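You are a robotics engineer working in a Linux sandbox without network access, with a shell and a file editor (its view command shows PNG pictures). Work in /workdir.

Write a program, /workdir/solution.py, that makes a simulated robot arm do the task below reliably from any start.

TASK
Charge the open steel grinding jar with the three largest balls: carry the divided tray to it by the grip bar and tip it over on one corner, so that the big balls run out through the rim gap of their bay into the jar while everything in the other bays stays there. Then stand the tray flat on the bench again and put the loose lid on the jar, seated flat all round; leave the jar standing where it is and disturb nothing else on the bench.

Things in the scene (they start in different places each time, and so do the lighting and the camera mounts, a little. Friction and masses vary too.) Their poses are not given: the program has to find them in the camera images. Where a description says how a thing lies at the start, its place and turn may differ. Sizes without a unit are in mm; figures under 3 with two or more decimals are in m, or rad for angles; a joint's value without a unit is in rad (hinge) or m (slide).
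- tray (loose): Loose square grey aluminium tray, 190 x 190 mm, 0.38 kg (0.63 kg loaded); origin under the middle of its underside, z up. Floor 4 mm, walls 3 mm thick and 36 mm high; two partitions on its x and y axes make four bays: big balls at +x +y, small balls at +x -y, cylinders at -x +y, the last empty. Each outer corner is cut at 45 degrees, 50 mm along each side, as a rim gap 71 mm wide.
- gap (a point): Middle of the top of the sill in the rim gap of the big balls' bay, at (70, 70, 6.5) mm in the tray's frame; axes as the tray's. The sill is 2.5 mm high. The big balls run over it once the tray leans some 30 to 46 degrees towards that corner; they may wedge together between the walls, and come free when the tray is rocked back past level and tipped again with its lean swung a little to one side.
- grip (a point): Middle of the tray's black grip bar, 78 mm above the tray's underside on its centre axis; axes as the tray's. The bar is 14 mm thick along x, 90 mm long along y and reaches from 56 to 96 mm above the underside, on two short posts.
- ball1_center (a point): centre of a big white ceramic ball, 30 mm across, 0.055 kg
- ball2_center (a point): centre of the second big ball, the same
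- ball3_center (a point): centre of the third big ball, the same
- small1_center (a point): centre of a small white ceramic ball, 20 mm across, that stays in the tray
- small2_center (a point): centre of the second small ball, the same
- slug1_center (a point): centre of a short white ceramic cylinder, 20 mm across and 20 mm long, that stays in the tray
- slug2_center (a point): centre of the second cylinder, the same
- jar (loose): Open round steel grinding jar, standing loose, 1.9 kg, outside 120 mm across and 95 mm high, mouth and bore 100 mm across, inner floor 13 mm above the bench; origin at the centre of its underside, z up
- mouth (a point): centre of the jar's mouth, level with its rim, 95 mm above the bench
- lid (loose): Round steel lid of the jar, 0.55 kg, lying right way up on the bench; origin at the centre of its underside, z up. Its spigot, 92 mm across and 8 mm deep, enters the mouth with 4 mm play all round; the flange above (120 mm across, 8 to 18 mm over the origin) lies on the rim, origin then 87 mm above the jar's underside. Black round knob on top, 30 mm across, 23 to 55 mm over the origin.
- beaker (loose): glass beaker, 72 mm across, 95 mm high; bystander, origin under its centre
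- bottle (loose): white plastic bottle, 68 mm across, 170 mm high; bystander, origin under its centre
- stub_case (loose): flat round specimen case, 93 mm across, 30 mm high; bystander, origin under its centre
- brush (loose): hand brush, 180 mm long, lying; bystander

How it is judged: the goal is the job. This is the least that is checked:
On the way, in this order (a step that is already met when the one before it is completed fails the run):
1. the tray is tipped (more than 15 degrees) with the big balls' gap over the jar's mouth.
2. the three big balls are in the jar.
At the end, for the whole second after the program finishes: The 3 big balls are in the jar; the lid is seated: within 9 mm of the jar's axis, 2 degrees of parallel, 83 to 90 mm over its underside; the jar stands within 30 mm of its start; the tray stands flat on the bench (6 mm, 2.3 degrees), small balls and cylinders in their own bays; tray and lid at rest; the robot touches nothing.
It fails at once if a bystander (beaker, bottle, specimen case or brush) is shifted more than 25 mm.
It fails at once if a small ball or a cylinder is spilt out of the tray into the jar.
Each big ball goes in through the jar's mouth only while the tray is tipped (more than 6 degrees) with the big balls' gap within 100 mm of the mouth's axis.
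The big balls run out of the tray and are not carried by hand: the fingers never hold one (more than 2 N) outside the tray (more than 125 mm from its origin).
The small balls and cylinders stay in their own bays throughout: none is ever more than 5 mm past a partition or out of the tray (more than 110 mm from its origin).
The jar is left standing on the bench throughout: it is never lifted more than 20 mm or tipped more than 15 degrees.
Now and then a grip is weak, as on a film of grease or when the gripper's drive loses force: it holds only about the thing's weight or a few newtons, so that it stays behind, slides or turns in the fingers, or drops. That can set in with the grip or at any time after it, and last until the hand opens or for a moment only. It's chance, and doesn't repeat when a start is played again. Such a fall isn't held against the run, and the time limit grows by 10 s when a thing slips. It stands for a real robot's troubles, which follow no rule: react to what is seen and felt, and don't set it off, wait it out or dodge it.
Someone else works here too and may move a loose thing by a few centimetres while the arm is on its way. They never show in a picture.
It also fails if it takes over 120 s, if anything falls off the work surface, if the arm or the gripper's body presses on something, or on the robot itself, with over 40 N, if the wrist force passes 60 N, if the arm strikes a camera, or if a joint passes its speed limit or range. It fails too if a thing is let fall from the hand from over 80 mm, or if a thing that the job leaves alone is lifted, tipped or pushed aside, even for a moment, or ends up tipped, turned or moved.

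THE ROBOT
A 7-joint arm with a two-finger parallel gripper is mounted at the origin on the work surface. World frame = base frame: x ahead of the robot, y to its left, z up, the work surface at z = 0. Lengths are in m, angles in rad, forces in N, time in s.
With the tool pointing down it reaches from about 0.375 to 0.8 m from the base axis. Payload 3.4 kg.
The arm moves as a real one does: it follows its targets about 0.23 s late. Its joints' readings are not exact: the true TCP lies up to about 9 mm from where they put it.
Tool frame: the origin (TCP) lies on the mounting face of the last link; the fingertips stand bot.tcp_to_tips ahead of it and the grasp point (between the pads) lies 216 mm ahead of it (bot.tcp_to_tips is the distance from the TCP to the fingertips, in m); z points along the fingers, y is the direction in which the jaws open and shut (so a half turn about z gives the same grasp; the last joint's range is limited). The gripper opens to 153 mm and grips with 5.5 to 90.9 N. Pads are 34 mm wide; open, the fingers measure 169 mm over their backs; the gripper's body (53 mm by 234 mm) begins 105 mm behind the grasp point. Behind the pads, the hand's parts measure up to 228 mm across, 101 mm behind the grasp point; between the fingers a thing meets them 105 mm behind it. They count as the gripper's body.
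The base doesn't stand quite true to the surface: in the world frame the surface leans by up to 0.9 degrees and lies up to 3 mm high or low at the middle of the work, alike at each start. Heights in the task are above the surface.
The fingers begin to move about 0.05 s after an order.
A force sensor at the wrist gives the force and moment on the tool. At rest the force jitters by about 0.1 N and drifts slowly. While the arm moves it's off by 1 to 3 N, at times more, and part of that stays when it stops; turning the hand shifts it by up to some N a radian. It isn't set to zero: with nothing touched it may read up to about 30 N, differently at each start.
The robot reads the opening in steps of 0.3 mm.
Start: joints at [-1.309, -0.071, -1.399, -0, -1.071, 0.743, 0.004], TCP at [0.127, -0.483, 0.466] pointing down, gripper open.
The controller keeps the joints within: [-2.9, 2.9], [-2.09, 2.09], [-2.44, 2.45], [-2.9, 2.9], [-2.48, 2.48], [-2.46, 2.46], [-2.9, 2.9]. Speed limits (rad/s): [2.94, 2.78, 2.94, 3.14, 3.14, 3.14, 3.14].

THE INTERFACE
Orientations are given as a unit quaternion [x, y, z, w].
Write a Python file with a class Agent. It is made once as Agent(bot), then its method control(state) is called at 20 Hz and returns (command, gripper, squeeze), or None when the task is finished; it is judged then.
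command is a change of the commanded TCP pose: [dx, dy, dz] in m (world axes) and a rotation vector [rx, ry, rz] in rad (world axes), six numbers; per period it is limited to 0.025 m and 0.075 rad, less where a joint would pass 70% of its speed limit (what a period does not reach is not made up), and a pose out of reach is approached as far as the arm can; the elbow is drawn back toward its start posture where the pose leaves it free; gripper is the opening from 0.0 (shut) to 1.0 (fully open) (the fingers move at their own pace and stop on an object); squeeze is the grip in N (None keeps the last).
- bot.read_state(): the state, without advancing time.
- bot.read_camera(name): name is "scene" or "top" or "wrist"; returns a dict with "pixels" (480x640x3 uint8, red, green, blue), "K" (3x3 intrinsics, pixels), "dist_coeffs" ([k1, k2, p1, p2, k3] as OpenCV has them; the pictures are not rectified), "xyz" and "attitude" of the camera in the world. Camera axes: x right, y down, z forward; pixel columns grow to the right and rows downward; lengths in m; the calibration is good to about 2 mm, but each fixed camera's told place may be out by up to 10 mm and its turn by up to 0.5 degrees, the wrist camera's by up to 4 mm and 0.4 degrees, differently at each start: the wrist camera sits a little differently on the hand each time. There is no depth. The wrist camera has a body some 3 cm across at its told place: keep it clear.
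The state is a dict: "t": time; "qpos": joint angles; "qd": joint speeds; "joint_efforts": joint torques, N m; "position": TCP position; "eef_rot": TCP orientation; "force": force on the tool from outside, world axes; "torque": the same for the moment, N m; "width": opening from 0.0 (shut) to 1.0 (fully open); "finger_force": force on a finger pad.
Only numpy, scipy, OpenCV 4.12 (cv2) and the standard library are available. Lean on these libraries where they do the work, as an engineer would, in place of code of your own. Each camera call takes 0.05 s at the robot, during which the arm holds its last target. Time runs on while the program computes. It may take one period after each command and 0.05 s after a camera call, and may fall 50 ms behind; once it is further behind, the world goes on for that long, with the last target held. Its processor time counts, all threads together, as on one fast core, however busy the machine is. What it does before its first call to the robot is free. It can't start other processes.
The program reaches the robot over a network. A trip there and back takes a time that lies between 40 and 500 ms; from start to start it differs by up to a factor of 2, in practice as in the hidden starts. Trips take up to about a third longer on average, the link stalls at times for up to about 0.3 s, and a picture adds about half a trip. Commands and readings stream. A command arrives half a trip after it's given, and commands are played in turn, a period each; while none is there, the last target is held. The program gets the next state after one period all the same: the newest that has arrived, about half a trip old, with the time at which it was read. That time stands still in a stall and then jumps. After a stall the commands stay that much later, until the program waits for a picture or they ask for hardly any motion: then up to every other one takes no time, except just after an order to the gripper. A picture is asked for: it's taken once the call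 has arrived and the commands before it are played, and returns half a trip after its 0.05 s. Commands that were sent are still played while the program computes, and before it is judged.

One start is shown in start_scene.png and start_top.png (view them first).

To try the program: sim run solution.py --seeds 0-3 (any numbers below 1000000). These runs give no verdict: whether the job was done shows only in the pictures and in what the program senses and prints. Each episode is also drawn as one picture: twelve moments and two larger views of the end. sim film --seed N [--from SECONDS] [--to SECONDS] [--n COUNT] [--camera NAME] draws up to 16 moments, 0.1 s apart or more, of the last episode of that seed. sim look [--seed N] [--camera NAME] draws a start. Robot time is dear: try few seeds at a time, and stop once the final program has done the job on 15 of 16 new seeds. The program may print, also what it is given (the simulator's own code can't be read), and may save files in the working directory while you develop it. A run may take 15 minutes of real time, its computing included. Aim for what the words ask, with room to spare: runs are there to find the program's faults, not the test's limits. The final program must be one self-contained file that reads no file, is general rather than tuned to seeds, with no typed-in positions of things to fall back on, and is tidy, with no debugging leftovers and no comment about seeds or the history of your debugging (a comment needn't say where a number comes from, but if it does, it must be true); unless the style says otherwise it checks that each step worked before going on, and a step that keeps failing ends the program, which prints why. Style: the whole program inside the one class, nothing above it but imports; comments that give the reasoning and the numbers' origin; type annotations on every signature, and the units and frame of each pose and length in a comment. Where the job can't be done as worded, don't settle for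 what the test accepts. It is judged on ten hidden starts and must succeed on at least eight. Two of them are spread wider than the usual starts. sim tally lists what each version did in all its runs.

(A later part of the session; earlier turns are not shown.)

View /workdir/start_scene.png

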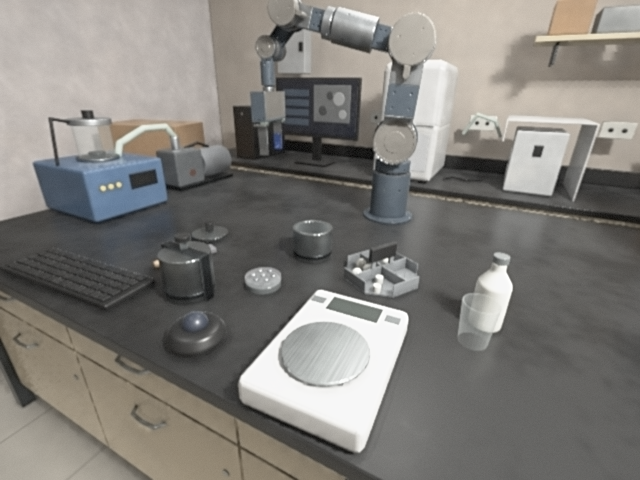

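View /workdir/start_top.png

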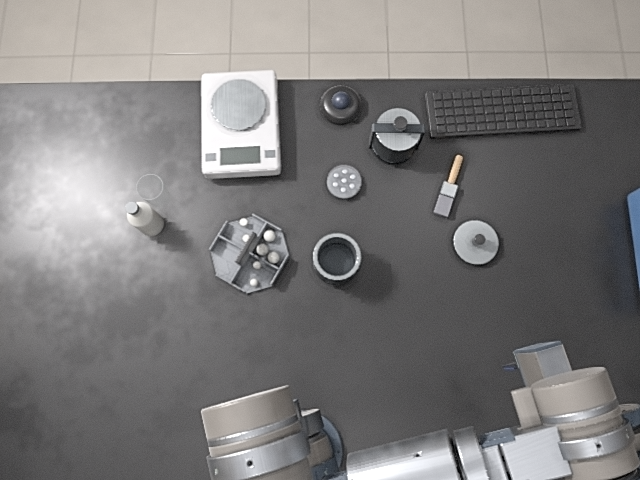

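```bash
cd /workdir; cat > solution.py <<'E'
from collections.abc import Callable, Generator, Sequence
from typing import Any

import cv2
import numpy as np
from scipy.optimize import least_squares
from scipy.spatial.transform import Rotation


class Agent:
    """Pours the tray's three big balls into the jar, puts the tray back and lids the jar.

    Lengths are in m, angles in rad, forces in N and times in s. A pose is a 4x4 matrix in the
    world frame unless its comment names another. The steps of the job are generators that yield
    one command a period. The top camera only says roughly where things are; the wrist camera
    measures both the held thing and its target, so that the errors of its mount and of the
    joint readings cancel between the two.
    """

    class Failed(Exception):
        """A step keeps failing: the program ends."""

    class Slipped(Exception):
        """The held thing has moved in the fingers or left them."""

    PERIOD = 0.05
    OPENING = 0.153
    WRIST_RANGE = 2.82
    RIM = 0.095
    SEAT = 0.087
    GAP = np.array([0.070, 0.070, 0.0])
    GRASP_POINT = 0.216
    GRASP_HEIGHT = {"tray": 0.073, "lid": 0.040}
    THICKNESS = {"tray": 0.014, "lid": 0.030}
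    APPROACH_OPENING = {"tray": 0.130, "lid": 0.100}
    SQUEEZE = 70.0
    CARRY_HEIGHT = 0.115
    FREE = (0.42, 1.0, 1.35)
    LOADED = (0.20, 0.4, 1.0)
    GENTLE = (0.10, 0.3, 0.5)

    def __init__(self, bot: Any) -> None:
        self.bot = bot
        along = np.arange(-0.040, 0.041, 0.004)
        ridges = []
        for c, s in ((1, 0), (0, 1), (-1, 0), (0, -1)):
            ridges += [(0.0935 * c - u * s, 0.0935 * s + u * c, 0.036, c, s, 0) for u in along]
            ridges += [(u * c, u * s, 0.036, -s, c, 0) for u in np.arange(0.048, 0.089, 0.004)]
        self.models = {
            "tray": np.array(ridges),
            "jar": np.vstack([self._ring(0.060, self.RIM, 1, 60), self._ring(0.050, self.RIM, -1, 60)]),
            "lid": np.vstack([self._ring(0.060, 0.018, 1, 72), self._ring(0.015, 0.055, -1, 24)]),
        }
        corners = [(a * x, b * y) for x, y in ((0.095, 0.045), (0.045, 0.095)) for a in (1, -1) for b in (1, -1)]
        self.hulls = {
            "tray": np.array([(x, y, z) for x, y in corners for z in (0.0, 0.036)]),
            "lid": np.vstack([self._ring(0.060, z, 1, 24)[:, :3] for z in (0.008, 0.018)]),
        }
        self.state: dict = {}
        self.target = np.eye(4)
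        self.mount: np.ndarray | None = None
        self.poses: dict[str, np.ndarray] = {}
        self.held: str | None = None
        self.in_hand = np.eye(4)
        self.watching = False
        self.opening = self.OPENING
        self.squeeze = self.SQUEEZE
        self.job = self._job()

    def control(self, state: dict) -> tuple[np.ndarray, float, float] | None:
        self.state = state
        try:
            return next(self.job), self.opening / self.OPENING, self.squeeze
        except StopIteration:
            self._say("done")
        except self.Failed as why:
            self._say(f"giving up: {why}")
        return None

    def _say(self, text: str) -> None:
        print(f"{self.state['t']:6.1f} s  {text}")

    # ---------------------------------------------------------------- geometry

    @staticmethod
    def _pose(xyz: Sequence[float] = (0, 0, 0), rotvec: Sequence[float] = (0, 0, 0)) -> np.ndarray:
        pose = np.eye(4)
        pose[:3, :3] = cv2.Rodrigues(np.array(rotvec, float))[0]
        pose[:3, 3] = xyz
        return pose

    @staticmethod
    def _apply(pose: np.ndarray, points: Any) -> np.ndarray:
        return np.asarray(points) @ pose[:3, :3].T + pose[:3, 3]

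    @staticmethod
    def _turn(start: np.ndarray, end: np.ndarray) -> np.ndarray:
        return Rotation.from_matrix(end[:3, :3] @ start[:3, :3].T).as_rotvec()

    @staticmethod
    def _bearing(vector: np.ndarray) -> float:
        return float(np.arctan2(vector[1], vector[0]))

    def _raised(self, pose: np.ndarray, height: float) -> np.ndarray:
        return self._pose((0, 0, height)) @ pose

    def _wrist_angle(self, tool: np.ndarray) -> float:
        return (self._bearing(tool[:, 3]) - self._bearing(tool[:, 0])) % (2 * np.pi) - np.pi

    def _grasp(self, name: str, pose: np.ndarray) -> np.ndarray:
        tool = self._pose((0, 0, self.GRASP_HEIGHT[name] + self.GRASP_POINT))
        tool[:3, :3] = [[0, -1, 0], [-1, 0, 0], [0, 0, -1]]
        return pose @ tool

    def _facing_out(self, pose: np.ndarray) -> np.ndarray:
        return self._pose(pose[:3, 3], (0, 0, self._bearing(pose[:, 3]) - np.pi / 2))

    def _holding_at(self, pose: np.ndarray) -> np.ndarray:
        return pose @ np.linalg.inv(self.in_hand)

    # ------------------------------------------------------------------ vision

    @staticmethod
    def _ring(radius: float, height: float, kind: int, count: int) -> np.ndarray:
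        angle = np.arange(count) * 2 * np.pi / count
        normal = np.c_[np.cos(angle), np.sin(angle)]
        return np.c_[radius * normal, np.full(count, height), normal, np.full(count, kind)]

    def _picture(self, camera: str) -> dict:
        shot = self.bot.read_camera(camera)
        self.state = self.bot.read_state()
        pose = self._pose(shot["xyz"], Rotation.from_quat(shot["attitude"]).as_rotvec())
        gray = cv2.undistort(cv2.cvtColor(shot["pixels"], cv2.COLOR_RGB2GRAY), shot["K"], shot["dist_coeffs"])
        view = {"gray": gray.astype(np.float32), "clear": np.ones_like(gray), "pose": pose,
                "focal": shot["K"][0, 0], "matrix": shot["K"] @ np.linalg.inv(pose)[:3]}
        if camera == "wrist":
            if self.mount is None:
                self.mount = np.linalg.inv(self._reading()) @ pose
            view["tool"] = tool = pose @ np.linalg.inv(self.mount)
            half = self.state["width"] * self.OPENING / 2
            parts = [[(x, y, 0.111) for x in (-0.029, 0.2) for y in (-0.117, 0.117)]]
            for side in (1, -1):
                parts.append([(x, side * (half + y), z) for x in (-0.020, 0.020) for y in (-0.003, 0.011)
                              for z in (0.111, self.bot.tcp_to_tips)])
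            for part in parts:
                self._hide(view, self._apply(tool, part))
        return view

    def _hide(self, view: dict, points: np.ndarray) -> None:
        cv2.fillConvexPoly(view["clear"], cv2.convexHull(self._project(view, points).astype(np.int32)), 0)

    @staticmethod
    def _project(view: dict, points: np.ndarray) -> np.ndarray:
        rays = points @ view["matrix"][:, :3].T + view["matrix"][:, 3]
        return rays[..., :2] / rays[..., 2:]

    def _votes(self, view: dict, model: np.ndarray, frame: np.ndarray, reach: Sequence[float],
               yaws: Sequence[float], cell: float) -> np.ndarray:
        pad = int(np.hypot(model[:, 0], model[:, 1]).max() / cell) + 2
        nx, ny = (round(r / cell) + pad for r in reach)
        votes = np.zeros((len(yaws), 2 * (ny - pad) + 1, 2 * (nx - pad) + 1), np.float32)
        for height in np.unique(model[:, 2]):
            layer = model[model[:, 2] == height]
            warp = view["matrix"] @ frame @ [[cell, 0, -cell * nx], [0, cell, -cell * ny], [0, 0, height], [0, 0, 1]]
            plan, clear = (cv2.warpPerspective(view[key], warp, (2 * nx + 1, 2 * ny + 1),
                                               flags=cv2.WARP_INVERSE_MAP | cv2.INTER_LINEAR)
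                           for key in ("gray", "clear"))
            plan = cv2.GaussianBlur(plan, (0, 0), 0.9)
            ridge = layer[0, 5] == 0
            orders, scale = ([(2, 0), (1, 1), (0, 2)], 1 / 4) if ridge else ([(1, 0), (0, 1)], 1 / 8)
            fields = np.array([cv2.Sobel(plan, -1, *order, scale=scale) for order in orders])
            fields *= clear / (np.linalg.norm(fields, axis=0) + 4)
            for vote, yaw in zip(votes, yaws):
                turn = self._pose(rotvec=(0, 0, yaw))[:2, :2].T
                columns, rows = (np.round(layer[:, :2] @ turn / cell).astype(int) + pad).T
                a, b = (layer[:, 3:5] @ turn).T
                weights = (a * a, 2 * a * b, b * b) if ridge else (layer[:, 5] * a, layer[:, 5] * b)
                for field, weight in zip(fields, weights):
                    kernel = np.zeros((2 * pad + 1, 2 * pad + 1), np.float32)
                    np.add.at(kernel, (rows, columns), weight)
                    vote -= cv2.matchTemplate(field, kernel, cv2.TM_CCORR)
        return votes / len(model)

    def _search(self, view: dict, model: np.ndarray, frame: np.ndarray, reach: Sequence[float],
                yaws: Sequence[float] = (0.0,)) -> tuple[np.ndarray, float]:
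        cell = 0.002
        votes = self._votes(view, model, frame, reach, yaws, cell)
        k, row, column = np.unravel_index(votes.argmax(), votes.shape)
        shift = ((column - votes.shape[2] // 2) * cell, (row - votes.shape[1] // 2) * cell, 0)
        return frame @ self._pose(shift, (0, 0, yaws[k])), float(votes.max())

    def _fit(self, view: dict, model: np.ndarray, guess: np.ndarray,
             spread: Sequence[float]) -> tuple[np.ndarray, float]:
        points, kind = model[:, :3], model[:, 5:]
        tangents = np.c_[-model[:, 4], model[:, 3], np.zeros(len(model))]
        image = cv2.GaussianBlur(view["gray"], (0, 0), 0.7)
        wall = max(1.5, 0.003 * view["focal"] / np.linalg.norm(guess[:3, 3] - view["pose"][:3, 3]))

        def moved(x: np.ndarray) -> np.ndarray:
            return guess @ self._pose(*(x * spread).reshape(2, 3))

        def across(source: np.ndarray, offset: float) -> np.ndarray:
            grid = pixels[:, None] + (steps + offset)[:, None] * normals[:, None]
            return cv2.remap(source, grid.astype(np.float32), None, cv2.INTER_LINEAR)

        def misses(x: np.ndarray) -> np.ndarray:
            return ((self._project(view, self._apply(moved(x), points)) - edges) * normals).sum(1)[found]

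        def cost(x: np.ndarray) -> np.ndarray:
            miss = misses(x) / 0.7
            return np.r_[np.sign(miss) * np.sqrt(np.log1p(miss ** 2)), x]

        x = np.zeros(6)
        for reach in (6, 3, 2):
            pixels = self._project(view, self._apply(moved(x), points))
            ahead = self._project(view, self._apply(moved(x), points + 0.001 * tangents)) - pixels
            normals = np.c_[-ahead[:, 1], ahead[:, 0]] / np.linalg.norm(ahead, axis=1)[:, None]
            steps = np.arange(-reach, reach + 0.1, 0.25)
            left, right = across(image, -wall), across(image, wall)
            contrast = np.where(kind == 0, across(image, 0) - (left + right) / 2 - abs(left - right) / 4,
                                kind * (across(image, -0.75) - across(image, 0.75)))
            best = contrast.argmax(1)
            visible = across(view["clear"], 0).all(1)
            found = visible & (contrast.max(1) > 6) & (abs(steps[best]) < reach)
            edges = pixels + steps[best, None] * normals
            x = least_squares(cost, x, method="lm", max_nfev=80).x
        return moved(x), float((abs(misses(x)) < 1.2).sum() / max(visible.sum(), len(model) / 3))

    def _ball_scores(self, view: dict, frame: np.ndarray, height: float,
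                     inside: Callable[[np.ndarray, np.ndarray], np.ndarray]) -> np.ndarray:
        votes = self._votes(view, self._ring(0.015, height, 1, 32), frame, (0.085, 0.085), (0.0,), 0.001)[0]
        y, x = np.mgrid[-85:86, -85:86] * 0.001
        votes *= inside(x, y)
        scores = []
        for _ in range(3):
            _, score, _, where = cv2.minMaxLoc(votes)
            scores.append(score)
            cv2.circle(votes, where, 24, 0, -1)
        return np.array(scores)

    def _bay_scores(self, view: dict, tray: np.ndarray) -> np.ndarray:
        return self._ball_scores(view, tray, 0.019, lambda x, y: (x > 0.012) & (y > 0.012) & (x + y < 0.148))

    def _locate(self, view: dict, name: str, guess: np.ndarray, reach: Sequence[float]) -> np.ndarray | None:
        model = self.models[name]
        yaws = np.radians(np.arange(-45, 45, 5)) if name == "tray" else (0.0,)
        pose, _ = self._search(view, model, guess, reach, yaws)
        height = 0.01 if "tool" in view else 0.001
        pose, share = self._fit(view, model, pose, (0.01, 0.01, height, 0, 0, 0.1 * (name == "tray")))
        return pose if share > 0.65 else None

    def _big_bay_first(self, view: dict, tray: np.ndarray) -> np.ndarray:
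        turned = [tray @ self._pose(rotvec=(0, 0, k * np.pi / 2)) for k in range(4)]
        scores = [np.maximum(self._bay_scores(view, pose) - 0.55, 0).sum() for pose in turned]
        return turned[int(np.argmax(scores))]

    def _survey(self, names: Sequence[str]) -> None:
        missing = list(names)
        for _ in range(3):
            view = self._picture("top")
            for name in missing.copy():
                pose = self._locate(view, name, self._pose((0.55, 0, 0)), (0.3, 0.62))
                if pose is not None:
                    self.poses[name] = self._big_bay_first(view, pose) if name == "tray" else pose
                    missing.remove(name)
            if not missing:
                return
        raise self.Failed(f"the top camera does not find the {' or the '.join(missing)}")

    def _look(self) -> Generator[np.ndarray, None, dict]:
        yield from self._wait(0.4)
        view = self._picture("wrist")
        self.target = view["tool"]
        return view

    def _see(self, view: dict, name: str) -> bool:
        if self.held:
            view = {**view, "clear": view["clear"].copy()}
            self._hide(view, self._apply(view["tool"] @ self.in_hand, self.hulls[self.held]))
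        pose = self._locate(view, name, self.poses[name], (0.08, 0.08))
        if pose is not None:
            self.poses[name] = pose
        return pose is not None

    def _measure_hold(self, view: dict) -> float:
        model = self.models[self.held]
        if self.held == "lid":
            model = model[model[:, 5] > 0]
        spread = (0.002, 0.01, 0.01, 0.1, 0.01, 0.01) if self.held == "tray" else (0.004, 0.01, 0.01, 0.02, 0.005, 0)
        before = view["tool"] @ self.in_hand
        pose, share = self._fit(view, model, before, spread)
        if share < 0.7:
            pivot = self._pose((0, 0, self.GRASP_HEIGHT[self.held]))
            for swing in np.radians(np.arange(-42, 43, 6)):
                frame = before @ pivot @ self._pose(rotvec=(swing, 0, 0)) @ np.linalg.inv(pivot)
                other, agreement = self._fit(view, model, self._search(view, model, frame, (0.008, 0.04))[0], spread)
                if agreement > share:
                    pose, share = other, agreement
        if share < 0.55:
            raise self.Slipped(f"the {self.held} is not seen in the hand")
        self.in_hand = np.linalg.inv(view["tool"]) @ pose
        hull = self.hulls[self.held]
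        return float(np.linalg.norm(self._apply(pose, hull) - self._apply(before, hull), axis=1).max())

    def _check_hold(self) -> Generator[np.ndarray, None, dict]:
        view = yield from self._look()
        shift = self._measure_hold(view)
        if shift > 0.008:
            raise self.Slipped(f"the {self.held} has moved {shift * 1000:.0f} mm in the fingers")
        return view

    # ------------------------------------------------------------------ motion

    def _reading(self) -> np.ndarray:
        return self._pose(self.state["position"], Rotation.from_quat(self.state["eef_rot"]).as_rotvec())

    def _gripping(self) -> bool:
        return abs(self.state["width"] * self.OPENING - self.THICKNESS[self.held]) < 0.005

    def _step(self, pose: np.ndarray) -> Generator[np.ndarray, None, None]:
        command = np.r_[pose[:3, 3] - self.target[:3, 3], self._turn(self.target, pose)]
        self.target = pose
        yield command
        if self.watching and not self._gripping():
            raise self.Slipped(f"the {self.held} has left the fingers")

    def _wait(self, seconds: float) -> Generator[np.ndarray, None, None]:
        for _ in range(round(seconds / self.PERIOD)):
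            yield from self._step(self.target)

    def _follow(self, path: Callable[[float], np.ndarray], seconds: float,
                guard: float = np.inf) -> Generator[np.ndarray, None, bool]:
        force = self.state["force"]
        for u in np.linspace(0, 1, int(seconds / self.PERIOD) + 2)[1:]:
            yield from self._step(path(u * u * (3 - 2 * u)))
            if np.linalg.norm(self.state["force"] - force) > guard:
                return False
        return True

    def _move(self, goal: np.ndarray, limits: Sequence[float],
              guard: float = np.inf) -> Generator[np.ndarray, None, bool]:
        start = self.target
        a, b = (np.array([np.hypot(*pose[:2, 3]), self._bearing(pose[:, 3]), pose[2, 3]]) for pose in (start, goal))
        spin = b[1] - a[1] - self._wrist_angle(goal) + self._wrist_angle(start)
        tilt = self._turn(self._pose(rotvec=(0, 0, spin)) @ start, goal)

        def path(u: float) -> np.ndarray:
            radius, bearing, height = a + u * (b - a)
            pose = self._pose(rotvec=u * tilt) @ self._pose(rotvec=(0, 0, u * spin)) @ start
            pose[:3, 3] = radius * np.cos(bearing), radius * np.sin(bearing), height
            return pose

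        speed, acceleration, rate = limits
        length = np.linalg.norm((b - a) * (1, max(a[0], b[0]), 1))
        angle = max(np.hypot(spin, np.linalg.norm(tilt)), abs(spin - b[1] + a[1]) / 1.4)
        seconds = max(1.5 * length / speed, np.sqrt(6 * length / acceleration), 1.5 * angle / rate, np.sqrt(2 * angle))
        return (yield from self._follow(path, seconds, guard))

    def _rise(self, height: float, limits: Sequence[float]) -> Generator[np.ndarray, None, None]:
        if height > self.target[2, 3]:
            yield from self._move(self._raised(self.target, height - self.target[2, 3]), limits)

    def _release(self, opening: float) -> Generator[np.ndarray, None, None]:
        self.held, self.watching, self.opening = None, False, opening
        for _ in range(60):
            yield from self._wait(self.PERIOD)
            if self.state["width"] * self.OPENING > min(opening - 0.005, 0.045):
                return
        raise self.Failed("the hand does not open")

    def _touch_down(self, goal: np.ndarray) -> Generator[np.ndarray, None, float]:
        yield from self._move(self._raised(goal, 0.012), self.GENTLE, 12.0)
        yield from self._wait(0.3)
        force = self.state["force"][2]
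        for _ in range(60):
            yield from self._step(self._raised(self.target, -0.0004))
            if self.state["force"][2] - force > 3.0:
                break
        contact = self._reading()[2, 3]
        yield from self._move(self._raised(self.target, contact - self.target[2, 3] - 0.0005), self.FREE)
        return float(contact - goal[2, 3])

    # --------------------------------------------------------------- the steps

    def _pick(self, name: str) -> Generator[np.ndarray, None, None]:
        for _ in range(5):
            self.opening = self.APPROACH_OPENING[name]
            if name == "lid":
                self.poses[name] = self._facing_out(self.poses[name])
            grasp = self._grasp(name, self._within_wrist_range(self.poses[name]))
            hover = self._raised(grasp, 0.15) @ self._pose((0.02, 0, 0))
            yield from self._rise(hover[2, 3] - 0.03, self.FREE)
            yield from self._move(hover, self.FREE)
            view = yield from self._look()
            if not self._see(view, name):
                self._say(f"the {name} is not under the hand")
                yield from self._stand_clear()
                self._survey([name])
                continue
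            if name == "tray":
                self.poses[name] = self._big_bay_first(view, self.poses[name])
            if (yield from self._descend_and_grip(name)):
                return
            self._say(f"no hold on the {name}")
            yield from self._release(self.APPROACH_OPENING[name])
        raise self.Failed(f"cannot get hold of the {name}")

    def _within_wrist_range(self, pose: np.ndarray) -> np.ndarray:
        if abs(self._wrist_angle(self._grasp("tray", pose))) < self.WRIST_RANGE:
            return pose
        return pose @ self._pose(rotvec=(0, 0, np.pi))

    def _descend_and_grip(self, name: str) -> Generator[np.ndarray, None, bool]:
        pose = self._within_wrist_range(self.poses[name])
        flip = np.linalg.inv(self.poses[name]) @ pose
        yield from self._move(self._raised(self._grasp(name, pose), 0.10), self.FREE)
        for limits in (self.LOADED, self.GENTLE, self.GENTLE):
            if not (yield from self._move(self._grasp(name, self.poses[name] @ flip), limits, 10.0)):
                yield from self._move(self._raised(self.target, 0.05), self.FREE)
                return False
            view = yield from self._look()
            if not self._see(view, name):
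                return False
            grasp = self._grasp(name, self.poses[name] @ flip)
            offset = np.linalg.norm(grasp[:3, 3] - self.target[:3, 3])
            if offset < 0.010 and np.linalg.norm(self._turn(self.target, grasp)) < 0.1:
                break
        else:
            return False
        self.opening, self.squeeze = 0.0, self.SQUEEZE
        yield from self._move(grasp, self.GENTLE)
        for _ in range(70):
            yield from self._wait(self.PERIOD)
            if self.state["finger_force"] > 0.6 * self.SQUEEZE:
                break
        self.held = name
        self.in_hand = np.linalg.inv(grasp) @ self.poses[name]
        self.watching = self._gripping()
        return self.watching

    def _stand_clear(self) -> Generator[np.ndarray, None, None]:
        yield from self._rise(self.home[2, 3], self.FREE)
        yield from self._move(self.home, self.FREE)
        yield from self._wait(0.3)

    def _lift(self) -> Generator[np.ndarray, None, None]:
        yield from self._move(self._raised(self.target, 0.018), self.GENTLE)
        yield from self._check_hold()
        self.poses[self.held] = self.poses[self.held].copy()
        self.poses[self.held][:2, 3] = (self.target @ self.in_hand)[:2, 3]

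    def _put_down(self, pose: np.ndarray) -> Generator[np.ndarray, None, None]:
        name = self.held
        height = (self.target @ self.in_hand)[2, 3] - pose[2, 3]
        yield from self._move(self._holding_at(self._raised(pose, height)), self.LOADED)
        yield from self._move(self._holding_at(self._raised(pose, min(height, 0.025))), self.LOADED, 12.0)
        self._measure_hold((yield from self._look()))
        yield from self._touch_down(self._holding_at(pose))
        self.poses[name] = pose
        yield from self._release(self.APPROACH_OPENING[name])

    def _pour_pose(self, lean: float, swing: float, back: float, clearance: float) -> np.ndarray:
        jar = self.poses["jar"][:3, 3]
        heading = self._bearing(jar) - np.radians(70)
        axis = np.array([-np.sin(heading + swing), np.cos(heading + swing), 0])
        pose = self._pose(rotvec=lean * axis) @ self._pose(rotvec=(0, 0, heading - np.pi / 4))
        pose[:2, 3] = jar[:2] - back * np.array([np.cos(heading), np.sin(heading)]) - self._apply(pose, self.GAP)[:2]
        pose[2, 3] = jar[2] + self.RIM + clearance - self._apply(pose, self.hulls["tray"])[:, 2].min()
        return pose

    def _tip(self, start: Sequence[float], end: Sequence[float], seconds: float) -> Generator[np.ndarray, None, None]:
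        a, b = np.radians(start), np.radians(end)
        yield from self._move(self._holding_at(self._pour_pose(*a, 0.020, 0.012)), self.GENTLE)
        yield from self._follow(lambda u: self._holding_at(self._pour_pose(*(a + u * (b - a)), 0.020, 0.012)), seconds)

    def _pour(self) -> Generator[np.ndarray, None, None]:
        yield from self._move(self._raised(self.target, self.CARRY_HEIGHT - 0.018), self.LOADED)
        for _ in range(3):
            yield from self._move(self._holding_at(self._pour_pose(0, 0, 0.075, 0.020)), self.LOADED)
            if self._see((yield from self._check_hold()), "jar"):
                break
        else:
            raise self.Failed("the jar is not seen beside the tray")
        for swing in (0, 12, -12, 6, -6):
            yield from self._tip((0, swing), (24, swing), 2.0)
            view = yield from self._check_hold()
            self._see(view, "jar")
            yield from self._tip((24, swing), (48, swing), 2.5)
            yield from self._wait(0.3)
            view = yield from self._check_hold()
            left = int((self._bay_scores(view, view["tool"] @ self.in_hand) > 0.6).sum())
            self._say(f"{left} big balls left in the tray")
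            if not left:
                yield from self._tip((48, swing), (0, swing), 2.2)
                return
            yield from self._tip((48, swing), (-8, swing), 2.5)
            yield from self._tip((-8, swing), (0, swing), 1.0)
        raise self.Failed("the big balls do not run out")

    def _recover(self, why: Exception) -> Generator[np.ndarray, None, None]:
        self._say(str(why))
        name, self.watching = self.held, False
        yield from self._wait(0.3)
        try:
            if self._gripping():
                self._measure_hold((yield from self._look()))
                yield from self._put_down(self.poses[name])
                return
        except self.Slipped as again:
            self._say(str(again))
        yield from self._release(self.APPROACH_OPENING[name])

    def _charge(self) -> Generator[np.ndarray, None, None]:
        for _ in range(5):
            yield from self._pick("tray")
            try:
                yield from self._lift()
                if self.in_hand[0, 1] > 0:
                    yield from self._move(self._raised(self.target, 0.03), self.LOADED)
                    yield from self._put_down(self.poses["tray"] @ self._pose(rotvec=(0, 0, np.pi / 2)))
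                    continue
                yield from self._pour()
                yield from self._move(self._raised(self.target, 0.008), self.LOADED)
                yield from self._put_down(self.poses["tray"])
                return
            except self.Slipped as why:
                yield from self._recover(why)
        raise self.Failed("the tray keeps slipping")

    def _inspect_jar(self) -> Generator[np.ndarray, None, dict]:
        above = self._raised(self._grasp("lid", self._facing_out(self.poses["jar"])), 0.16) @ self._pose((0.066, 0, 0))
        yield from self._rise(above[2, 3] - 0.03, self.FREE)
        yield from self._move(above, self.FREE)
        return (yield from self._look())

    def _close_jar(self) -> Generator[np.ndarray, None, None]:
        for _ in range(5):
            yield from self._pick("lid")
            try:
                yield from self._lift()
                yield from self._move(self._raised(self.target, self.CARRY_HEIGHT - 0.018), self.LOADED)
                self.poses["jar"] = self._facing_out(self.poses["jar"])
                beside = self.poses["jar"] @ self._pose((0, -0.09, self.CARRY_HEIGHT))
                yield from self._move(self._holding_at(beside), self.LOADED)
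                if not self._see((yield from self._check_hold()), "jar"):
                    raise self.Failed("the jar is not seen beside the lid")
                seat = self._raised(self.poses["jar"], self.SEAT)
                yield from self._move(self._holding_at(self._raised(seat, 0.022)), self.LOADED)
                yield from self._check_hold()
                proud = yield from self._touch_down(self._holding_at(seat))
                self._say(f"the lid stops {proud * 1000:.1f} mm above its seat")
                self.poses["lid"] = seat
                yield from self._release(self.APPROACH_OPENING["lid"])
                view = yield from self._inspect_jar()
                self._see(view, "lid")
                return
            except self.Slipped as why:
                yield from self._recover(why)
        raise self.Failed("the lid keeps slipping")

    def _job(self) -> Generator[np.ndarray, None, None]:
        self.home = self.target = self._reading()
        self._picture("wrist")
        self._survey(["tray", "jar", "lid"])
        yield from self._charge()
        view = yield from self._inspect_jar()
        self._see(view, "jar")
        self._ball_scores(view, self.poses["jar"], 0.028, lambda x, y: np.hypot(x, y) < 0.04)
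        yield from self._close_jar()
E
cat > devtail.py <<'E'

import pickle as _pk, time as _tm, os as _os
np.set_printoptions(precision=4,suppress=True,linewidth=170)
class _Bot:
    def __init__(s,b,a): s.b=b; s.a=a; s.tcp_to_tips=b.tcp_to_tips
    def read_state(s): return s.b.read_state()
    def read_camera(s,n):
        c=s.b.read_camera(n); s.a.shots.append(dict(c,name=n,state=s.b.read_state(),held=s.a.held,in_hand=s.a.in_hand.copy(),poses=dict(s.a.poses),fits=[])); return c
_Base=Agent
class Agent(_Base):
    def __init__(s,bot):
        s.shots=[]; s.log=[]; s.lines=[]; super().__init__(_Bot(bot,s)); s.saved=0; s.tag=int(_tm.time()*1000)
    def dump(s):
        _pk.dump((s.log,s.shots,s.lines),open('d/run_%d.pkl'%s.tag,'wb'))
    def note(s,x): s.lines.append('%6.1f #%d %s'%(s.state['t'],len(s.shots)-1,x))
    def _say(s,x): s.note('SAY '+x); super()._say(x)
    def control(s,st):
        try: r=super().control(st)
        except BaseException: s.dump(); raise
        s.log.append(dict(st,target=s.target.copy(),held=s.held,opening=s.opening,squeeze=s.squeeze))
        if r is None or (st['t']>118 and not s.saved): s.saved=1; s.dump(); print('log',s.tag)
        return r
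    def _fit(s,v,m,g,sp):
        p,q=super()._fit(v,m,g,sp); s.shots[-1]['fits'].append((s._project(v,s._apply(p,m[:,:3])),q)); s.q=q; return p,q
    def _locate(s,v,n,g,r):
        p=super()._locate(v,n,g,r); s.note('locate %s %s q%.2f'%(n,None if p is None else (p[:3,3]*1000).round(1).tolist()+[round(np.degrees(s._bearing(p[:,0])),1)],s.q)); return p
    def _measure_hold(s,v):
        r=super()._measure_hold(v); n=s._grasp(s.held,np.eye(4))@s.in_hand
        s.note('hold %s shift %.1f q%.2f p%s r%s'%(s.held,r*1000,s.q,(n[:3,3]*1000).round(1),np.degrees(Rotation.from_matrix(n[:3,:3]).as_rotvec()).round(1))); return r
    def _ball_scores(s,*a):
        r=super()._ball_scores(*a)
        if r.max()>.5 or s.held: s.note('balls %s'%r.round(2))
        return r
    def _touch_down(s,*a):
        r=yield from super()._touch_down(*a); s.note('touch %s'%(r,)); return r
E
cat > go.sh <<'E'
#!/bin/bash
cd /workdir; cat solution.py devtail.py $2 > dev.py; sim run dev.py --seeds $1
E
chmod +x go.sh
cat > show.py <<'E'
import pickle,glob,sys,cv2,numpy as np
f=sorted(glob.glob('d/run_*'))[int(sys.argv[1])] if len(sys.argv[1])<6 else 'd/run_%s.pkl'%sys.argv[1]
log,sh,lines=pickle.load(open(f,'rb'));print('\n'.join(lines))
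ims=[];sel=[int(a) for a in sys.argv[2:]] or [i for i,c in enumerate(sh) if c['name']=='wrist'][1:]
for i in sel:
    c=sh[i];im=cv2.undistort(c['pixels'],c['K'],c['dist_coeffs'])[...,::-1].copy()
    for uv,q in c['fits'][-2:]:
        for p in uv[::2]: cv2.circle(im,(int(p[0]+.5),int(p[1]+.5)),1,(0,0,255),-1)
    im=im[:350,70:570];cv2.putText(im,'#%d %.1f'%(i,c['state']['t']),(5,20),0,.6,(0,255,255),2);ims.append(im)
while len(ims)%4: ims.append(ims[0]*0)
cv2.imwrite('m.png',np.vstack([np.hstack(ims[i:i+4]) for i in range(0,len(ims),4)]))
# traces
t=np.array([s['t'] for s in log]);W=1900;rows=[]
for name,y in(('force',[s['force']-log[0]['force'] for s in log]),('torque',[s['torque'] for s in log]),('finger',[[s['finger_force'],s['width']*153] for s in log]),('z',[[s['position'][2],s['target'][2,3]] for s in log]),('q',[s['qpos'] for s in log])):
    y=np.array(y);im=np.full((220,W,3),255,np.uint8);lo,hi=y.min(),y.max()
    for k in range(0,int(t[-1]),5): x=int(k/t[-1]*W);cv2.line(im,(x,0),(x,220),(220,220,220));cv2.putText(im,str(k),(x,215),0,.4,0)
    for j in range(y.shape[1]): cv2.polylines(im,[np.c_[t/t[-1]*W,205-(y[:,j]-lo)/(hi-lo)*190].astype(np.int32)],False,[(0,0,255),(0,160,0),(255,0,0),(0,160,200),(200,0,200),(160,160,0),(0,0,0)][j])
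    cv2.putText(im,'%s %.2f..%.2f'%(name,lo,hi),(5,14),0,.5,0);rows.append(im)
cv2.imwrite('tr.png',np.vstack(rows))
E
./go.sh 1; python3 show.py -1
```

View /workdir/m.png

View /workdir/tr.png

```text
seed 1: stopped at 120.01 s: out of time (120.01 s, 1.33 s of it while the program computed)
  peaks (forces smoothed over 0.04 s; joint_speed as a share of its limit): {'wrist_N': 38.71, 'joint_speed': 0.28}
  printed:
      24.3 s  the tray has moved 17 mm in the fingers
      56.9 s  the tray has moved 19 mm in the fingers
      89.7 s  the tray has moved 17 mm in the fingers
    log 1799222027970
seed 1 drawn, picture: /workdir/pics/film_22_1.png
1 run
   0.8 #1 locate tray [443.2, 234.4, -1.0, np.float64(-11.9)] q1.00
   0.8 #1 balls [0.84 0.82 0.4 ]
   0.8 #1 locate jar [435.2, -134.3, -0.7, np.float64(0.0)] q1.00
   0.8 #1 locate lid [444.4, -382.6, -0.3, np.float64(0.0)] q0.95
   5.2 #2 locate tray [460.7, 219.2, 3.7, np.float64(-11.5)] q0.97
   5.2 #2 balls [0.86 0.84 0.58]
   8.0 #3 locate tray [459.9, 219.8, 3.7, np.float64(-11.5)] q0.95
  10.6 #4 hold tray shift 2.1 q1.00 p[-1.4  0.4  1.2] r[0.1 0.1 0. ]
  16.0 #5 hold tray shift 0.8 q0.92 p[-1.  -0.   1.1] r[-0.2  0.1  0. ]
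  16.0 #5 locate jar [450.9, -148.4, 2.8, np.float64(0.0)] q0.72
  20.3 #6 hold tray shift 1.5 q0.78 p[-1.4  0.1  0.6] r[ 0.3  0.3 -0. ]
  20.3 #6 locate jar None q0.62
  24.3 #7 hold tray shift 16.5 q0.76 p[ 0.2 -3.4  4.6] r[-6.5 -1.   0.5]
  24.3 #7 SAY the tray has moved 17 mm in the fingers
  25.5 #8 hold tray shift 2.6 q0.75 p[ 0.6 -3.7  5.4] r[-7.2 -1.7  0.6]
  31.8 #9 hold tray shift 18.2 q0.98 p[-1.4  0.5  1.2] r[0.1 0.2 0.1]
  35.0 #9 touch -1.0871849359606056e-05
  38.0 #10 locate tray [458.4, 219.3, 3.6, np.float64(-11.7)] q0.97
  40.8 #11 locate tray [457.5, 220.2, 3.8, np.float64(-11.7)] q0.97
  43.4 #12 hold tray shift 1.9 q1.00 p[-1.3  0.4  1. ] r[0.  0.2 0. ]
  48.8 #13 hold tray shift 0.7 q0.95 p[-1.  -0.1  0.9] r[-0.1  0.   0. ]
  48.8 #13 locate jar [450.9, -148.6, 3.0, np.float64(0.0)] q0.82
  52.9 #14 hold tray shift 1.6 q0.76 p[-1.3  0.1  0.4] r[ 0.3  0.5 -0.1]
  52.9 #14 locate jar None q0.60
  56.9 #15 hold tray shift 18.9 q0.70 p[ 0.1 -4.   4.9] r[-7.6 -0.8  0.3]
  56.9 #15 SAY the tray has moved 19 mm in the fingers
  58.1 #16 hold tray shift 13.5 q0.38 p[0.5 0.8 5.3] r[-0.5 -1.   0.4]
  65.0 #17 hold tray shift 7.1 q1.00 p[-1.3  0.4  0.9] r[0.  0.2 0. ]
  67.9 #17 touch -0.00010377493375640645
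  70.8 #18 locate tray [456.3, 219.5, 3.4, np.float64(-11.8)] q0.97
  73.6 #19 locate tray [455.5, 220.4, 3.6, np.float64(-11.7)] q0.97
  76.2 #20 hold tray shift 2.2 q0.98 p[-1.3  0.5  1.2] r[0.2 0.2 0. ]
  81.5 #21 hold tray shift 1.0 q0.97 p[-0.9 -0.1  1.1] r[-0.2  0.1  0. ]
  81.5 #21 locate jar [451.0, -148.5, 3.1, np.float64(0.0)] q0.85
  85.7 #22 hold tray shift 1.1 q0.76 p[-1.2  0.1  0.8] r[ 0.1  0.4 -0.1]
  85.7 #22 locate jar None q0.59
  89.7 #23 hold tray shift 17.1 q0.72 p[ 0.2 -3.8  4.8] r[-6.8 -1.1  0.3]
  89.7 #23 SAY the tray has moved 17 mm in the fingers
  90.9 #24 hold tray shift 1.4 q0.70 p[ 0.5 -3.8  5.1] r[-7.2 -1.6  0.4]
  97.2 #25 hold tray shift 17.6 q0.98 p[-1.4  0.4  1.2] r[0.  0.1 0. ]
 100.5 #25 touch 8.378899871352985e-05
 103.4 #26 locate tray [454.3, 219.9, 3.4, np.float64(-11.9)] q0.95
 106.2 #27 locate tray [453.5, 220.8, 3.7, np.float64(-11.8)] q0.97
 108.8 #28 hold tray shift 2.0 q0.99 p[-1.3  0.5  0.9] r[0.1 0.2 0.1]
 114.2 #29 hold tray shift 1.0 q0.98 p[-1.  -0.1  0.8] r[-0.3  0.2  0. ]
 114.2 #29 locate jar [451.1, -148.4, 3.2, np.float64(0.0)] q0.81
 118.2 #30 hold tray shift 1.5 q0.76 p[-1.3  0.1  0.4] r[ 0.2  0.6 -0.1]
 118.2 #30 locate jar None q0.62
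```

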